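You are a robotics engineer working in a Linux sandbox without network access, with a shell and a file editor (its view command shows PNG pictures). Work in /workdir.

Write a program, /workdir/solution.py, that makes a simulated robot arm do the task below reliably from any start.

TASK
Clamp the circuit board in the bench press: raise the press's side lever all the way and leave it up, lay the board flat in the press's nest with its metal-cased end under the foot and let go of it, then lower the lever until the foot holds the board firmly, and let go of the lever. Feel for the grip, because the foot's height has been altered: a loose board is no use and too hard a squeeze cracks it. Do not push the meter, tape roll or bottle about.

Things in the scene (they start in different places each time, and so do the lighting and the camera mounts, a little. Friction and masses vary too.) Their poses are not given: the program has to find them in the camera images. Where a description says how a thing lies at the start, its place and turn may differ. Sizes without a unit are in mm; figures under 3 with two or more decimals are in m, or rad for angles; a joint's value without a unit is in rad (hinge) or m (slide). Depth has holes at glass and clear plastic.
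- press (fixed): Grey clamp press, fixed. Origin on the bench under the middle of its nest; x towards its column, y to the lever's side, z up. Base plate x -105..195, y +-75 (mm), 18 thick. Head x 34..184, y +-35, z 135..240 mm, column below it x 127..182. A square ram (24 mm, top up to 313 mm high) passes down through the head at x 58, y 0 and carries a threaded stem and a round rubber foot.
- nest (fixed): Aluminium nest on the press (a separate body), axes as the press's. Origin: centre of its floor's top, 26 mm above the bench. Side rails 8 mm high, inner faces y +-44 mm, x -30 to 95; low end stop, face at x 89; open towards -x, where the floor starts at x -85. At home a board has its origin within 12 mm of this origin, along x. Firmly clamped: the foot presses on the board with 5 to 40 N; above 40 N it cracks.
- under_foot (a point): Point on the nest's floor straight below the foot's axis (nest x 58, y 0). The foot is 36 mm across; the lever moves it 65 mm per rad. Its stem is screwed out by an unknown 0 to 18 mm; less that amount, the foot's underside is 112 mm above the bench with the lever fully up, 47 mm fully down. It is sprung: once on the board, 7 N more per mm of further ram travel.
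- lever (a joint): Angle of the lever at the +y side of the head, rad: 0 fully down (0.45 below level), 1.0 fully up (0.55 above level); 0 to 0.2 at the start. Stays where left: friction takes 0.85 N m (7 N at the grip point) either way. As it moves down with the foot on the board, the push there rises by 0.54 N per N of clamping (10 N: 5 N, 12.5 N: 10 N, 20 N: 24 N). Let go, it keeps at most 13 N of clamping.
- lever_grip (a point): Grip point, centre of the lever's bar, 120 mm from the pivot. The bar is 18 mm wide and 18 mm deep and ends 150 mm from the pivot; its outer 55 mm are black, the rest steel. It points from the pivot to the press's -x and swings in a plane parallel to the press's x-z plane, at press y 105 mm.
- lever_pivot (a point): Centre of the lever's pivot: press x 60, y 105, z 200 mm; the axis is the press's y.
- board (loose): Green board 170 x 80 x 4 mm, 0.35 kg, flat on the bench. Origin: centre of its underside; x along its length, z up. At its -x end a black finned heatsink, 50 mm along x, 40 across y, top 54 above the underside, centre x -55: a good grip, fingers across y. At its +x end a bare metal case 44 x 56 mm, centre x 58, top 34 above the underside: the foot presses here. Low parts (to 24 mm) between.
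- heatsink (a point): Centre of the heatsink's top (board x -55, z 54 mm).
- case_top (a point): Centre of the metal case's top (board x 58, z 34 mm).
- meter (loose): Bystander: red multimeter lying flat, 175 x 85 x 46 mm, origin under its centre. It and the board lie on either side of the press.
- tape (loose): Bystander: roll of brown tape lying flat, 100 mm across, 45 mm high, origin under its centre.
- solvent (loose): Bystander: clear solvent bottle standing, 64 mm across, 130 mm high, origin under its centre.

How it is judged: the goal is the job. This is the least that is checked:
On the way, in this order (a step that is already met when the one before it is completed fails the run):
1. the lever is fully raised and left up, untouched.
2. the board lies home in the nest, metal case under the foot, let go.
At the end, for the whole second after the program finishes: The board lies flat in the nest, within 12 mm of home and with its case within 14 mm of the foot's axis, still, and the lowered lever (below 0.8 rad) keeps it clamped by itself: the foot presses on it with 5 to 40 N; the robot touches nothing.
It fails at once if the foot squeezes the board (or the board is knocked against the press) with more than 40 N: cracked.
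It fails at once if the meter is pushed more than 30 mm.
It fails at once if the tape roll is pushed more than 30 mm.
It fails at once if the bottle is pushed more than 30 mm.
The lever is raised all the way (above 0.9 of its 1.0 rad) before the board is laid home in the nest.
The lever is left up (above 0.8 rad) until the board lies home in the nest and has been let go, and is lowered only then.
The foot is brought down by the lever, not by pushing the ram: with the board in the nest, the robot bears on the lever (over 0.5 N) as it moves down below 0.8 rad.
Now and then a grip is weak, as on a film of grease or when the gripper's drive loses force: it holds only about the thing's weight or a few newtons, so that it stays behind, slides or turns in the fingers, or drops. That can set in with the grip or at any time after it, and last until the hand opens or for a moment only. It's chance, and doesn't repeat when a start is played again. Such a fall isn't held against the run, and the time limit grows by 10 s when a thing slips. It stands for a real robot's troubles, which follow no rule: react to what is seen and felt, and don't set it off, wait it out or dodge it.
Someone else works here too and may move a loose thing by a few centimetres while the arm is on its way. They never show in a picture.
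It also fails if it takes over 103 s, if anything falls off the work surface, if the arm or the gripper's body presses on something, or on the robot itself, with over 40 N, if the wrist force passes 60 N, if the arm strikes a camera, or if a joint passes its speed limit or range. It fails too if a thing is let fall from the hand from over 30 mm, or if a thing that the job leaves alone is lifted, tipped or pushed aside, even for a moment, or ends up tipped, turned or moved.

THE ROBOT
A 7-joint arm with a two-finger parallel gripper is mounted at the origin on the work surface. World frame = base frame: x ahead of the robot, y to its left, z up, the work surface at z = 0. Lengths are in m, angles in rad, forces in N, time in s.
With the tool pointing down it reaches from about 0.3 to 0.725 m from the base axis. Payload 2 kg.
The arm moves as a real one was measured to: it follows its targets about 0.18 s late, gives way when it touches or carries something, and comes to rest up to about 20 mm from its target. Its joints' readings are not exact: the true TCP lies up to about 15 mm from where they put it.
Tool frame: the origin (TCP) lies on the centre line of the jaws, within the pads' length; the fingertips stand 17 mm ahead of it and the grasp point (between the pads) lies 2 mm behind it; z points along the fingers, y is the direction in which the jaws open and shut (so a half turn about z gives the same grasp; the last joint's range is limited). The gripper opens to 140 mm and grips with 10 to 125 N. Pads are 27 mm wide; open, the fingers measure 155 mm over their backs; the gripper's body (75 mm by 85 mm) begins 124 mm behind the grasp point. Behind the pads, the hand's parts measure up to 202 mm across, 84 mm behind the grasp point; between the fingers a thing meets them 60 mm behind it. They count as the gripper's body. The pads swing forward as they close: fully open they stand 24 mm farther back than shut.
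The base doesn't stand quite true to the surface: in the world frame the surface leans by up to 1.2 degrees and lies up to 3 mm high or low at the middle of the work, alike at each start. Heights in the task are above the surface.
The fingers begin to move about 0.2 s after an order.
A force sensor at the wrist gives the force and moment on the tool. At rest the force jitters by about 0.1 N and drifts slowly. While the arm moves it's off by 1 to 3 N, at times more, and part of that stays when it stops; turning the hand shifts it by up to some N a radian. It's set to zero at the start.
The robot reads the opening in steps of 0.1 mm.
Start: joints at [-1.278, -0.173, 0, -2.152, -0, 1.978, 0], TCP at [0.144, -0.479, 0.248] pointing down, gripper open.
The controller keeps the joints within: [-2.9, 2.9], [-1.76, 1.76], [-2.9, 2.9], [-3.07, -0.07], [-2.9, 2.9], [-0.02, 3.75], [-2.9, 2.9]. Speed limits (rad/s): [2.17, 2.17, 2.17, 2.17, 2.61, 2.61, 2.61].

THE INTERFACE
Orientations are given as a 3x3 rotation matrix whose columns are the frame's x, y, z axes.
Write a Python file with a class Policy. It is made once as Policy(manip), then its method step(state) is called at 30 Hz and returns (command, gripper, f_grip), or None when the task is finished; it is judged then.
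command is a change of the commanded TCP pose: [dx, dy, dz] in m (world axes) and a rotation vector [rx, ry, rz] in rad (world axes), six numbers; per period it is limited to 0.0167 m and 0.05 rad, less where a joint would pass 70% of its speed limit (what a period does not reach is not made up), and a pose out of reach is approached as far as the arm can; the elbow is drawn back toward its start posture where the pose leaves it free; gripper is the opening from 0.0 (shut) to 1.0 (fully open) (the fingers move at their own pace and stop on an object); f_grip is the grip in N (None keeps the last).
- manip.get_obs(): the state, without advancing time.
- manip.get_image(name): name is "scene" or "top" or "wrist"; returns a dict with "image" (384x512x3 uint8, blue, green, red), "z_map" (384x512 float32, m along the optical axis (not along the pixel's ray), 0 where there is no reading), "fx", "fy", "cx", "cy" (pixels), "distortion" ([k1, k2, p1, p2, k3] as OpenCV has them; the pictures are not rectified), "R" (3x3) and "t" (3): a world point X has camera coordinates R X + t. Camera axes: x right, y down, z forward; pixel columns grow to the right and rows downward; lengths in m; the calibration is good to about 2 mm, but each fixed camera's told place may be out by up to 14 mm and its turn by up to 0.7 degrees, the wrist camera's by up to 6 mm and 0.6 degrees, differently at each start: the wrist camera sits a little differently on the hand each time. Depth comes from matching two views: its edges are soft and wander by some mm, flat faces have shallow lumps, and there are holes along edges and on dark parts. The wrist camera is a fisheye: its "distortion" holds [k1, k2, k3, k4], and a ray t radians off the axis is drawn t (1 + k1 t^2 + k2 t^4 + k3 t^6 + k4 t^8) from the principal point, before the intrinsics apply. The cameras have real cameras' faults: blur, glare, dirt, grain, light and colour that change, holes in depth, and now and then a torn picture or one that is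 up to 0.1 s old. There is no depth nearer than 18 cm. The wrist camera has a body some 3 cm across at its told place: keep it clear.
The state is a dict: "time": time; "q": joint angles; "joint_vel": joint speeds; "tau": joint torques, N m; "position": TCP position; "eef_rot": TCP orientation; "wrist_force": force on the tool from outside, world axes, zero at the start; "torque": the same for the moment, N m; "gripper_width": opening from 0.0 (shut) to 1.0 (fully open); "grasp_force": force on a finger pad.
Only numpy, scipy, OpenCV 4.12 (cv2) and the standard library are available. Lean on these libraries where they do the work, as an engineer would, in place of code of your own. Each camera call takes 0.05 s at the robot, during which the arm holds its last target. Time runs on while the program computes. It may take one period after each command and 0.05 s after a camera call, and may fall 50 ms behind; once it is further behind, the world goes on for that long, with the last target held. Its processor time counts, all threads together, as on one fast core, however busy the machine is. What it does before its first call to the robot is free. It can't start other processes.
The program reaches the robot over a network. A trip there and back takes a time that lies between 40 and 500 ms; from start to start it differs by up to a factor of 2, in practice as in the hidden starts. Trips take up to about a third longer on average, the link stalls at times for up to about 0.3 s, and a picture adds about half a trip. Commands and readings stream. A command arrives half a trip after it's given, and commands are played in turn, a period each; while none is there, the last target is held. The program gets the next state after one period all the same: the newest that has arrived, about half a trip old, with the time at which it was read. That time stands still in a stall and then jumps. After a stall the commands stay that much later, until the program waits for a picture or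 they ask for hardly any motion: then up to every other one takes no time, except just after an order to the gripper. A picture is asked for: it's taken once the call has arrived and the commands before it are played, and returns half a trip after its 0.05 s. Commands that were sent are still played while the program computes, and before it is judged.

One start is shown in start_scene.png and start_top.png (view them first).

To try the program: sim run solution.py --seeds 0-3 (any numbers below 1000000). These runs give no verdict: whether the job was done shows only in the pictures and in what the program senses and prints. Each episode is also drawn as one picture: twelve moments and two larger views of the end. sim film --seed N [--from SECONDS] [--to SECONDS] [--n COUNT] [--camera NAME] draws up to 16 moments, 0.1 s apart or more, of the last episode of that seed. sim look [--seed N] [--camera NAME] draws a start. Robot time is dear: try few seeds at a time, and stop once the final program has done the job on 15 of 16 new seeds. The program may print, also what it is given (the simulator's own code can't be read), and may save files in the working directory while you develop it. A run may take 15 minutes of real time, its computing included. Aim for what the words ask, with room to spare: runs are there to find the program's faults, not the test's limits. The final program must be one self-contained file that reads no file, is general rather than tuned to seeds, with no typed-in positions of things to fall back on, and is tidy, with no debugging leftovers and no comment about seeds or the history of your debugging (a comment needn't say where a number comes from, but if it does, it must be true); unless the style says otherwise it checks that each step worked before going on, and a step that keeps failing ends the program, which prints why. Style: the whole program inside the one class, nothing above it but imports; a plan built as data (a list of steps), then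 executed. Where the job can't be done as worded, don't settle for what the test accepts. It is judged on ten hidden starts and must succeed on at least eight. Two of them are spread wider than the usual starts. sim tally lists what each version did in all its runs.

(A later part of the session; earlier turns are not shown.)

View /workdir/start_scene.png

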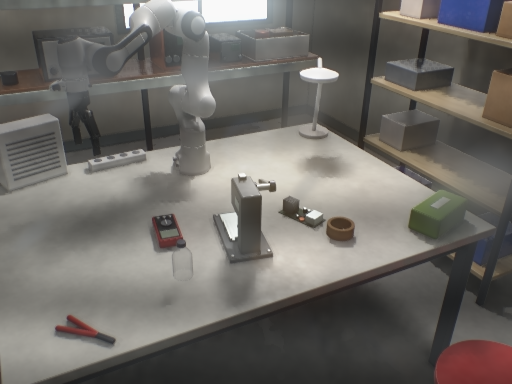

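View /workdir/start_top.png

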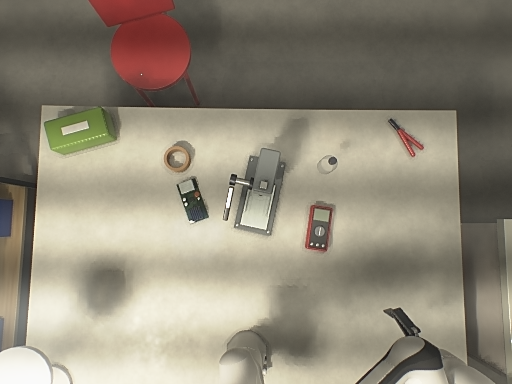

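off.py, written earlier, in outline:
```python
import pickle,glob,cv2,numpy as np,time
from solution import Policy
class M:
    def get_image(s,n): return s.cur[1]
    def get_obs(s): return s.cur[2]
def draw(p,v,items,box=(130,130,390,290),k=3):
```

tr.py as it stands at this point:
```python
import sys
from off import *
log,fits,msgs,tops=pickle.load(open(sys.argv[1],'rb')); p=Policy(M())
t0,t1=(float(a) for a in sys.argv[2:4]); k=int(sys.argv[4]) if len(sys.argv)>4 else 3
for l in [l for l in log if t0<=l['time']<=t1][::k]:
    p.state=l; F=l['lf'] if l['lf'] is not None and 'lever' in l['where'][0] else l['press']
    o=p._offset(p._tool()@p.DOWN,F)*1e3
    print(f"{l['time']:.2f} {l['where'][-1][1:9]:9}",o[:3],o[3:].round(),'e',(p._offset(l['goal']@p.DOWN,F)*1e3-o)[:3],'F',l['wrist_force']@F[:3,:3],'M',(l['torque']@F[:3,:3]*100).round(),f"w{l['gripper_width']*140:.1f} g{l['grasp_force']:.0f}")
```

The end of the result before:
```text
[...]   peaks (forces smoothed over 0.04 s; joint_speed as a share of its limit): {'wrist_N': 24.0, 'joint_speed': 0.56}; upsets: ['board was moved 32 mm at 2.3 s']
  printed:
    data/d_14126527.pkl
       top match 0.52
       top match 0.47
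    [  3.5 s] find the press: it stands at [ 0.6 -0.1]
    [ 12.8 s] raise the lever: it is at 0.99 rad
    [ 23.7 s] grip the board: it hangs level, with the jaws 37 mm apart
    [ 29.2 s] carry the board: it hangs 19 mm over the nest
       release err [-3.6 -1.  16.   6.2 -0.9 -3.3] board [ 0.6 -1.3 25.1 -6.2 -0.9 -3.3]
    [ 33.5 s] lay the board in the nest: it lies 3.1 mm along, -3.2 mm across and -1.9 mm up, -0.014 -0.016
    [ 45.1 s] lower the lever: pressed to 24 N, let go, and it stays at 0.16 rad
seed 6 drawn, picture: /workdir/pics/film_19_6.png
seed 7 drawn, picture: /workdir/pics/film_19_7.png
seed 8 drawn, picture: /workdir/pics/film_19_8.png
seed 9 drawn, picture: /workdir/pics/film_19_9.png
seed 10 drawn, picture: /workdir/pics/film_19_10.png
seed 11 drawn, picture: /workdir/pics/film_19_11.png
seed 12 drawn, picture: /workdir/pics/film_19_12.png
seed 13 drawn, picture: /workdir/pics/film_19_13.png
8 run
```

```bash
cd /workdir; cat > fl.py <<'E'
import sys
from off import *
log,fits,msgs,tops=pickle.load(open(sys.argv[1],'rb')); p=Policy(M())
t0,t1=(float(a) for a in sys.argv[2:4]) if len(sys.argv)>2 else (0,200)
for t,n,v,g,d,c,T,q in fits:
    if t0<=t<=t1: print(f'{t:.1f} {n} {q:.2f}',p._offset(T,g)*1e3, 'in tool',p._offset(T,v['tool']@p.DOWN)*1e3)
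E
python3 fl.py data/d_14124896.pkl 18 58; python3 tr.py data/d_14124279.pkl 19.5 23 3; python3 tr.py data/d_14082653.pkl 29.4 34 4; python3 fits.py data/d_14082653.pkl 28 35; cp m0.png m1.png; python3 fits.py data/d_14124896.pkl 22 50;python3 -c "
import cv2,numpy as np
cv2.imwrite('m0.png',np.vstack([cv2.imread('m1.png'),cv2.imread('m0.png')]))"
```

View /workdir/m0.png

```text
18.2 BOARD 0.94 [ 0.6  2.4 -0.7 -0.7  0.7 -9.7] in tool [  41.2    4.4 -101.    10.7    8.1  -47.9]
20.4 BOARD 0.97 [ 0.9 -3.1 -0.6 -1.5  0.5 -2.1] in tool [ 56.4  -1.1 -37.6 -11.6  -6.6 -14.4]
21.8 BOARD 0.93 [ 0.9 -0.2 -0.2  0.4  9.1 -1.2] in tool [ 55.1  -0.2 -38.4   0.4   9.1  -1.2]
23.3 BOARD 0.97 [ 1.2 -0.1 -1.1 -1.6 18.2 -0.4] in tool [ 55.4  -0.1 -39.3  -1.6  18.2  -0.4]
25.1 BOARD 0.97 [ 1.2 -0.1 -0.8 -1.1 12.4 -0.4] in tool [ 55.4  -0.1 -39.   -1.1  12.4  -0.4]
27.4 BOARD 0.97 [ 1.2 -0.  -0.9 -0.9 16.1 -0.3] in tool [ 55.4  -0.  -39.1  -0.9  16.1  -0.3]
30.2 BOARD 0.83 [-3.3 -0.1 -0.1 -1.5 -2.6 -0.1] in tool [ 50.9  -0.1 -38.3  -1.5  -2.6  -0.1]
30.5 BOARD 0.83 [-2.9 -0.1 -0.6  0.8 11.4 -0.5] in tool [ 51.3  -0.1 -38.8   0.8  11.4  -0.5]
30.7 BOARD 0.83 [-3.  -0.1 -0.8 -0.7 16.5 -0.4] in tool [ 51.1  -0.1 -39.   -0.7  16.5  -0.4]
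36.0 BOARD 0.77 [ 1.   1.2 -2.4  2.6 41.6 25.6] in tool [ 48.6  -0.7 -98.   -4.3  66.1  26.9]
38.6 BOARD 0.85 [  4.4  -1.   -0.8 -21.6   4.6 -19.1] in tool [ 54.5  -1.1 -35.9 -23.  -37.7 -20.7]
39.9 BOARD 0.97 [ -0.5  -0.1  -0.8  -0.6 -19.1  -0.2] in tool [ 53.9  -0.1 -37.3  -0.6 -19.1  -0.2]
41.0 BOARD 0.79 [ -7.1  -0.1   0.4   0.  -41.4   0.6] in tool [ 47.3  -0.1 -36.2   0.  -41.4   0.6]
41.2 BOARD 0.86 [ -6.9  -0.1  -0.5  -0.3 -30.    0.7] in tool [ 47.5  -0.1 -37.   -0.3 -30.    0.7]
41.5 BOARD 0.86 [ -6.9  -0.1  -0.3  -0.8 -30.4   0.7] in tool [ 47.5  -0.1 -36.9  -0.8 -30.4   0.7]
45.4 BOARD 0.80 [  0.1   1.9  -1.4 -22.7   7.9 -20.5] in tool [ 47.9  -3.8 -97.6 -33.6  26.  -20.9]
47.6 BOARD 0.83 [ 3.3  0.8 -0.3 -1.9  3.  59.9] in tool [ 54.4   4.8 -37.6  20.2 -14.6  51.7]
48.9 BOARD 0.94 [ 0.4  1.1 -1.   1.2  5.3 -0.1] in tool [ 53.7   1.1 -39.3   1.2   5.3  -0.1]
50.0 BOARD 0.97 [-2.5  1.2 -0.8  0.8  3.4  1.4] in tool [ 50.8   1.2 -39.1   0.8   3.4   1.4]
51.6 BOARD 0.77 [ 0.4  1.  -0.6 -0.1 -3.4 -0.4] in tool [ 53.8   1.  -38.9  -0.1  -3.4  -0.4]
51.6 PRESS 0.58 [-7.3  2.8 -0.   0.  -0.1  0.6] in tool [ 47.9   3.8 -82.4   0.8   8.3   2.7]
51.8 BOARD 0.87 [-1.6  1.  -0.4  2.1  2.1 -1. ] in tool [ 51.7   1.  -38.7   2.1   2.1  -1. ]
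51.8 PRESS 0.84 [-3.8  3.  -0.   0.1 -0.  -0.2] in tool [ 53.    4.4 -81.9   1.5   4.6   2.7]
57.4 BOARD 0.80 [ 0.6 -0.6 -1.1 -5.2  5.9 11.7] in tool [ 46.4  -3.1 -87.7 -14.2  25.2  10.4]
57.6 PRESS 0.76 [-2.1 -0.9 -0.1  0.1  0.1 -6.6] in tool [  45.3   -4.  -112.6   -9.    18.9   -8.1]
19.52 settle    [ -52.8 -325.1   39.1] [ -4.  21. 290.] e [ 1.  -1.7 -0.7] F [0.1 0.1 0.5] M [-10.  -6.  -1.] w81.2 g0
19.94 jaws      [ -51.1 -327.5   38.8] [-12.  18. 298.] e [-0.6  0.7 -0.4] F [ 0.4 -0.3  0.2] M [-7. -5.  0.] w81.2 g0
20.03 jaws      [ -51.1 -327.5   38.7] [-11.  18. 299.] e [-0.6  0.6 -0.3] F [ 0.4 -0.4  0.2] M [-7. -4. -0.] w81.2 g0
20.14 jaws      [ -51.2 -327.5   38.7] [-11.  18. 299.] e [-0.6  0.7 -0.3] F [ 0.4 -0.3  0.2] M [-7. -3. -1.] w81.2 g0
20.25 jaws      [ -51.1 -327.5   38.6] [-11.  18. 300.] e [-0.6  0.6 -0.2] F [ 0.5 -0.1  0. ] M [-8. -5.  0.] w73.3 g0
20.34 jaws      [ -51.1 -327.4   38.6] [-11.  18. 300.] e [-0.6  0.6 -0.2] F [ 0.3 -0.1 -0.1] M [-8. -5. -0.] w50.5 g0
20.45 jaws      [ -50.2 -327.7   39.5] [-13.  16. 302.] e [-1.5  0.9 -1.1] F [ 0.6 -0.4 -3. ] M [-20.   7.  -2.] w37.6 g80
20.54 jaws      [ -50.4 -327.7   39. ] [-12.  17. 302.] e [-1.3  0.9 -0.6] F [ 0.2 -0.1  3.4] M [ 9. 12.  3.] w37.6 g81
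20.64 jaws      [ -50.3 -327.8   39. ] [-12.  16. 303.] e [-1.4  1.  -0.6] F [-0.5  0.4  2.4] M [-10.   9.  -5.] w37.6 g81
20.74 jaws      [ -50.3 -327.8   38.8] [-13.  16. 304.] e [-1.4  1.  -0.4] F [-0.1  0.3  0.6] M [-18.  -7.  -3.] w39.7 g11
20.85 jaws      [ -50.4 -327.9   38.7] [-13.  16. 305.] e [-1.4  1.1 -0.3] F [-0.3  0.3  1.4] M [-14.  -3.  -3.] w39.7 g10
20.94 move      [ -50.4 -328.    38.7] [-12.  16. 305.] e [-1.4  1.1  0. ] F [-0.5  0.3  1.4] M [-14.  -2.  -2.] w39.7 g10
21.27 move      [ -50.4 -328.1   38.6] [-12.  16. 307.] e [-1.3  1.2  5. ] F [-0.3  0.6  1.6] M [-14.  -3.  -2.] w39.7 g10
21.38 move      [ -50.4 -328.1   38.6] [-12.  16. 307.] e [-1.3  1.2 14. ] F [-0.4  0.3  1.5] M [-18.  -2.  -2.] w39.7 g10
21.48 move      [ -50.4 -328.1   38.6] [-12.  16. 307.] e [-1.2  1.2 25.2] F [-0.2  0.3  1.3] M [-22.  -6.  -1.] w39.7 g10
21.57 move      [ -50.3 -328.2   38.8] [-12.  15. 307.] e [-1.2  1.3 36.6] F [-0.3  0.3 -0.8] M [-13.  -1.   2.] w39.7 g10
21.68 move      [ -49.3 -328.6   40.9] [-12.  11. 306.] e [-2.2  1.7 44.5] F [-0.8  0.6 -1.6] M [ 7. 11.  4.] w39.7 g10
21.77 move      [ -47.7 -329.3   47.4] [-14.   6. 305.] e [-3.7  2.3 44.4] F [-0.5  0.5 -1.9] M [4. 4. 5.] w39.7 g8
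21.88 wait      [ -46.9 -329.7   58.3] [-13.   2. 304.] e [-4.5  2.7 34.9] F [-0.4  1.1 -0.4] M [9. 3. 3.] w39.7 g6
21.98 wait      [ -46.7 -329.9   71.8] [-12.  -1. 302.] e [-4.7  2.9 21.4] F [-0.6  0.8 -0.2] M [11.  3.  2.] w39.2 g10
22.07 wait      [ -46.2 -331.    81.7] [-14.  -7. 300.] e [-5.2  4.  11.5] F [ 0.1 -0.6  1. ] M [-20.   4.   1.] w7.3 g0
22.18 wait      [ -46.2 -331.6   88.1] [-16. -10. 299.] e [-5.2  4.7  5. ] F [-0.1 -0.3  1.5] M [-8.  3.  0.] w0.0 g0
22.27 wait      [ -46.2 -331.7   89.8] [-16. -12. 298.] e [-5.2  4.8  3.4] F [0.1 0.2 0.4] M [-9.  4. -0.] w0.0 g0
22.38 jaws      [ -46.2 -331.3   89.7] [-15. -11. 299.] e [-5.2  4.3  0.1] F [ 0.2  0.1 -0.1] M [-8.  3.  0.] w0.0 g0
22.47 jaws      [ -46.1 -331.    89.7] [-14. -11. 299.] e [-5.3  4.   0.1] F [0.5 0.3 0. ] M [-8.  1.  1.] w0.0 g0
22.58 jaws      [ -46.  -330.8   89.7] [-14. -12. 299.] e [-5.4  3.8  0.1] F [0.4 0.1 0.2] M [-8.  1. -0.] w0.0 g0
22.68 jaws      [ -46.  -330.7   89.6] [-14. -12. 299.] e [-5.4  3.7  0.1] F [0.4 0.1 0.1] M [-8.  2. -0.] w0.0 g0
22.77 jaws      [ -46.  -330.6   89.6] [-13. -12. 299.] e [-5.4  3.6  0.2] F [0.4 0.1 0.2] M [-8.  3. -1.] w16.1 g0
22.88 jaws      [ -45.9 -330.5   89.6] [-13. -12. 299.] e [-5.5  3.6  0.2] F [0.4 0.1 0.3] M [-9.  3. -0.] w45.3 g0
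22.98 jaws      [ -45.9 -330.5   89.6] [-13. -13. 299.] e [-5.5  3.5  0.2] F [0.5 0.1 0.4] M [-8.  4. -1.] w68.2 g0
29.45 move      [-53.2  -3.5  83. ] [-3. -7. -2.] e [-3.   1.5 -1.1] F [-0.1  0.3 -3.9] M [-8. 15.  1.] w37.2 g81
29.57 move      [-53.2  -3.4  83. ] [-3. -7. -2.] e [-3.8  2.  -6.2] F [-0.2  0.3 -3.8] M [-8. 16.  1.] w37.2 g81
29.73 wait      [-53.2  -3.4  83. ] [-3. -7. -2.] e [-3.8  2.  -6.2] F [-0.4  0.2 -3.7] M [-7. 16.  1.] w37.2 g81
29.85 wait      [-53.4  -3.   82.1] [-2. -5. -1.] e [-3.6  1.6 -5.2] F [-0.5  0.2 -3.7] M [-8. 14.  1.] w37.2 g81
29.98 settle    [-54.3  -2.3  79.7] [-0. -1.  0.] e [-2.7  0.9 -2.9] F [-0.2  0.6 -3.8] M [-9. 14.  1.] w37.2 g81
30.10 settle    [-54.8  -2.   78.4] [1. 1. 0.] e [-2.2  0.6 -1.5] F [-0.2  0.4 -3.9] M [-9. 15. -0.] w37.2 g81
30.26 feel_dow  [-54.9  -1.8  77.9] [2. 1. 1.] e [-2.1  0.4 -3.1] F [-0.2  0.5 -3.7] M [-9. 14.  1.] w37.2 g81
30.38 feel_dow  [-55.   -1.7  77.7] [3. 1. 1.] e [-2.   0.3 -5.6] F [-0.2  0.4 -3.9] M [-11.  12.  -0.] w37.2 g81
30.52 feel_dow  [-55.1  -1.7  77.6] [4. 1. 1.] e [-1.9  0.3 -8.1] F [-0.4  0.4 -3.8] M [-11.  12.   0.] w37.2 g81
30.65 feel_dow  [-55.7  -1.4  76.5] [5. 3. 1.] e [-1.3 -0.1 -9.7] F [-0.   0.5 -3.6] M [-12.  10.   1.] w37.2 g81
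30.78 feel_dow  [-57.2  -0.5  74.3] [7. 7. 1.] e [  0.2  -0.9 -10.1] F [-0.1  0.4 -3.5] M [-11.  11.  -1.] w37.2 g81
30.93 feel_dow  [-59.1   0.6  71.5] [10. 12.  1.] e [  2.1  -2.  -10. ] F [ 0.1  0.1 -3.7] M [-12.  10.   1.] w37.2 g81
31.06 feel_dow  [-59.9   1.1  69. ] [11. 13.  1.] e [  2.9  -2.5 -10.2] F [-0.2  0.7 -3.8] M [-11.   9.  -1.] w37.2 g81
31.18 feel_dow  [-59.3   0.8  66.8] [ 9. 10.  1.] e [  2.3  -2.2 -10.6] F [-0.7  0.3 -3.7] M [-11.  11.   1.] w37.2 g81
31.32 feel_dow  [-57.9   0.1  63.9] [6. 4. 1.] e [  0.9  -1.5 -10.4] F [-1.3  0.9 -2.3] M [-8.  9.  1.] w37.2 g82
31.46 feel_dow  [-56.   -0.8  63.6] [ 3. -2.  1.] e [ -1.   -0.6 -12.8] F [-1.1  0.5 -0.4] M [-9. 35. -1.] w37.2 g82
31.59 feel_dow  [-55.7  -1.1  63.5] [ 3. -4.  1.] e [ -1.3  -0.3 -15.4] F [-1.6  0.6  1.7] M [-8. 61. -3.] w37.2 g82
31.72 jaws      [-55.5  -1.2  63.5] [ 3. -4.  0.] e [-1.5 -0.2  0. ] F [-2.   0.9  3.3] M [-9. 79. -5.] w37.2 g82
31.85 jaws      [-55.3  -1.3  63.4] [ 3. -6.  0.] e [-1.7 -0.1  0.1] F [-2.3  0.9  5. ] M [-8. 96. -6.] w37.2 g82
31.99 jaws      [-55.1  -1.4  63.7] [ 3. -7. -0.] e [-1.9  0.  -0.2] F [-0.6 -0.  -1.7] M [-26.  26.   1.] w37.2 g82
32.10 jaws      [-54.7  -1.2  64.2] [ 3. -8.  0.] e [-2.3 -0.2 -0.7] F [-0.1  0.4 -0.5] M [-10.  -1.   0.] w61.6 g0
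32.25 move      [-54.1  -1.1  65.1] [ 3. -9.  1.] e [-2.9 -0.4  1.5] F [-0.3  0.4 -0.4] M [-9. -2.  1.] w81.2 g0
32.39 move      [-54.   -1.1  65.3] [  3. -10.   1.] e [-3.  -0.3 12.7] F [-0.2  0.4 -0.5] M [-10.  -1.  -1.] w81.2 g0
32.48 move      [-54.   -1.   65.3] [  3. -10.   1.] e [-3.  -0.4 27.7] F [-0.3  0.4 -0.5] M [-10.  -2.   1.] w81.2 g0
32.66 move      [-53.   -1.4  66.9] [  3. -13.   1.] e [-4.   0.  39.9] F [-0.6  0.1 -1.2] M [-8.  3. -0.] w81.2 g0
32.78 move      [-50.5  -2.3  72.8] [  0. -20.   1.] e [-6.5  0.9 41.6] F [-0.1 -0.4 -1. ] M [-11.   0.  -1.] w81.2 g0
32.91 wait      [-49.8  -2.1  83.7] [  2. -19.   1.] e [-7.2  0.7 31. ] F [ 0.1  0.1 -1.1] M [-9.  1. -0.] w81.2 g0
33.06 wait      [-49.4  -2.  100. ] [  4. -20.   2.] e [-7.6  0.6 14.7] F [0.3 0.2 0.2] M [-9. -0. -0.] w81.2 g0
33.17 wait      [-49.3  -1.9 108.7] [  4. -23.   2.] e [-7.7  0.5  6. ] F [ 0.2 -0.4  0.5] M [-9.  1.  0.] w81.2 g0
33.32 move      [-49.1   0.2 109.6] [  3. -24.   6.] e [-8.   0.4  2.4] F [-0.4  0.2 -0.2] M [-9.  3.  1.] w81.2 g0
```

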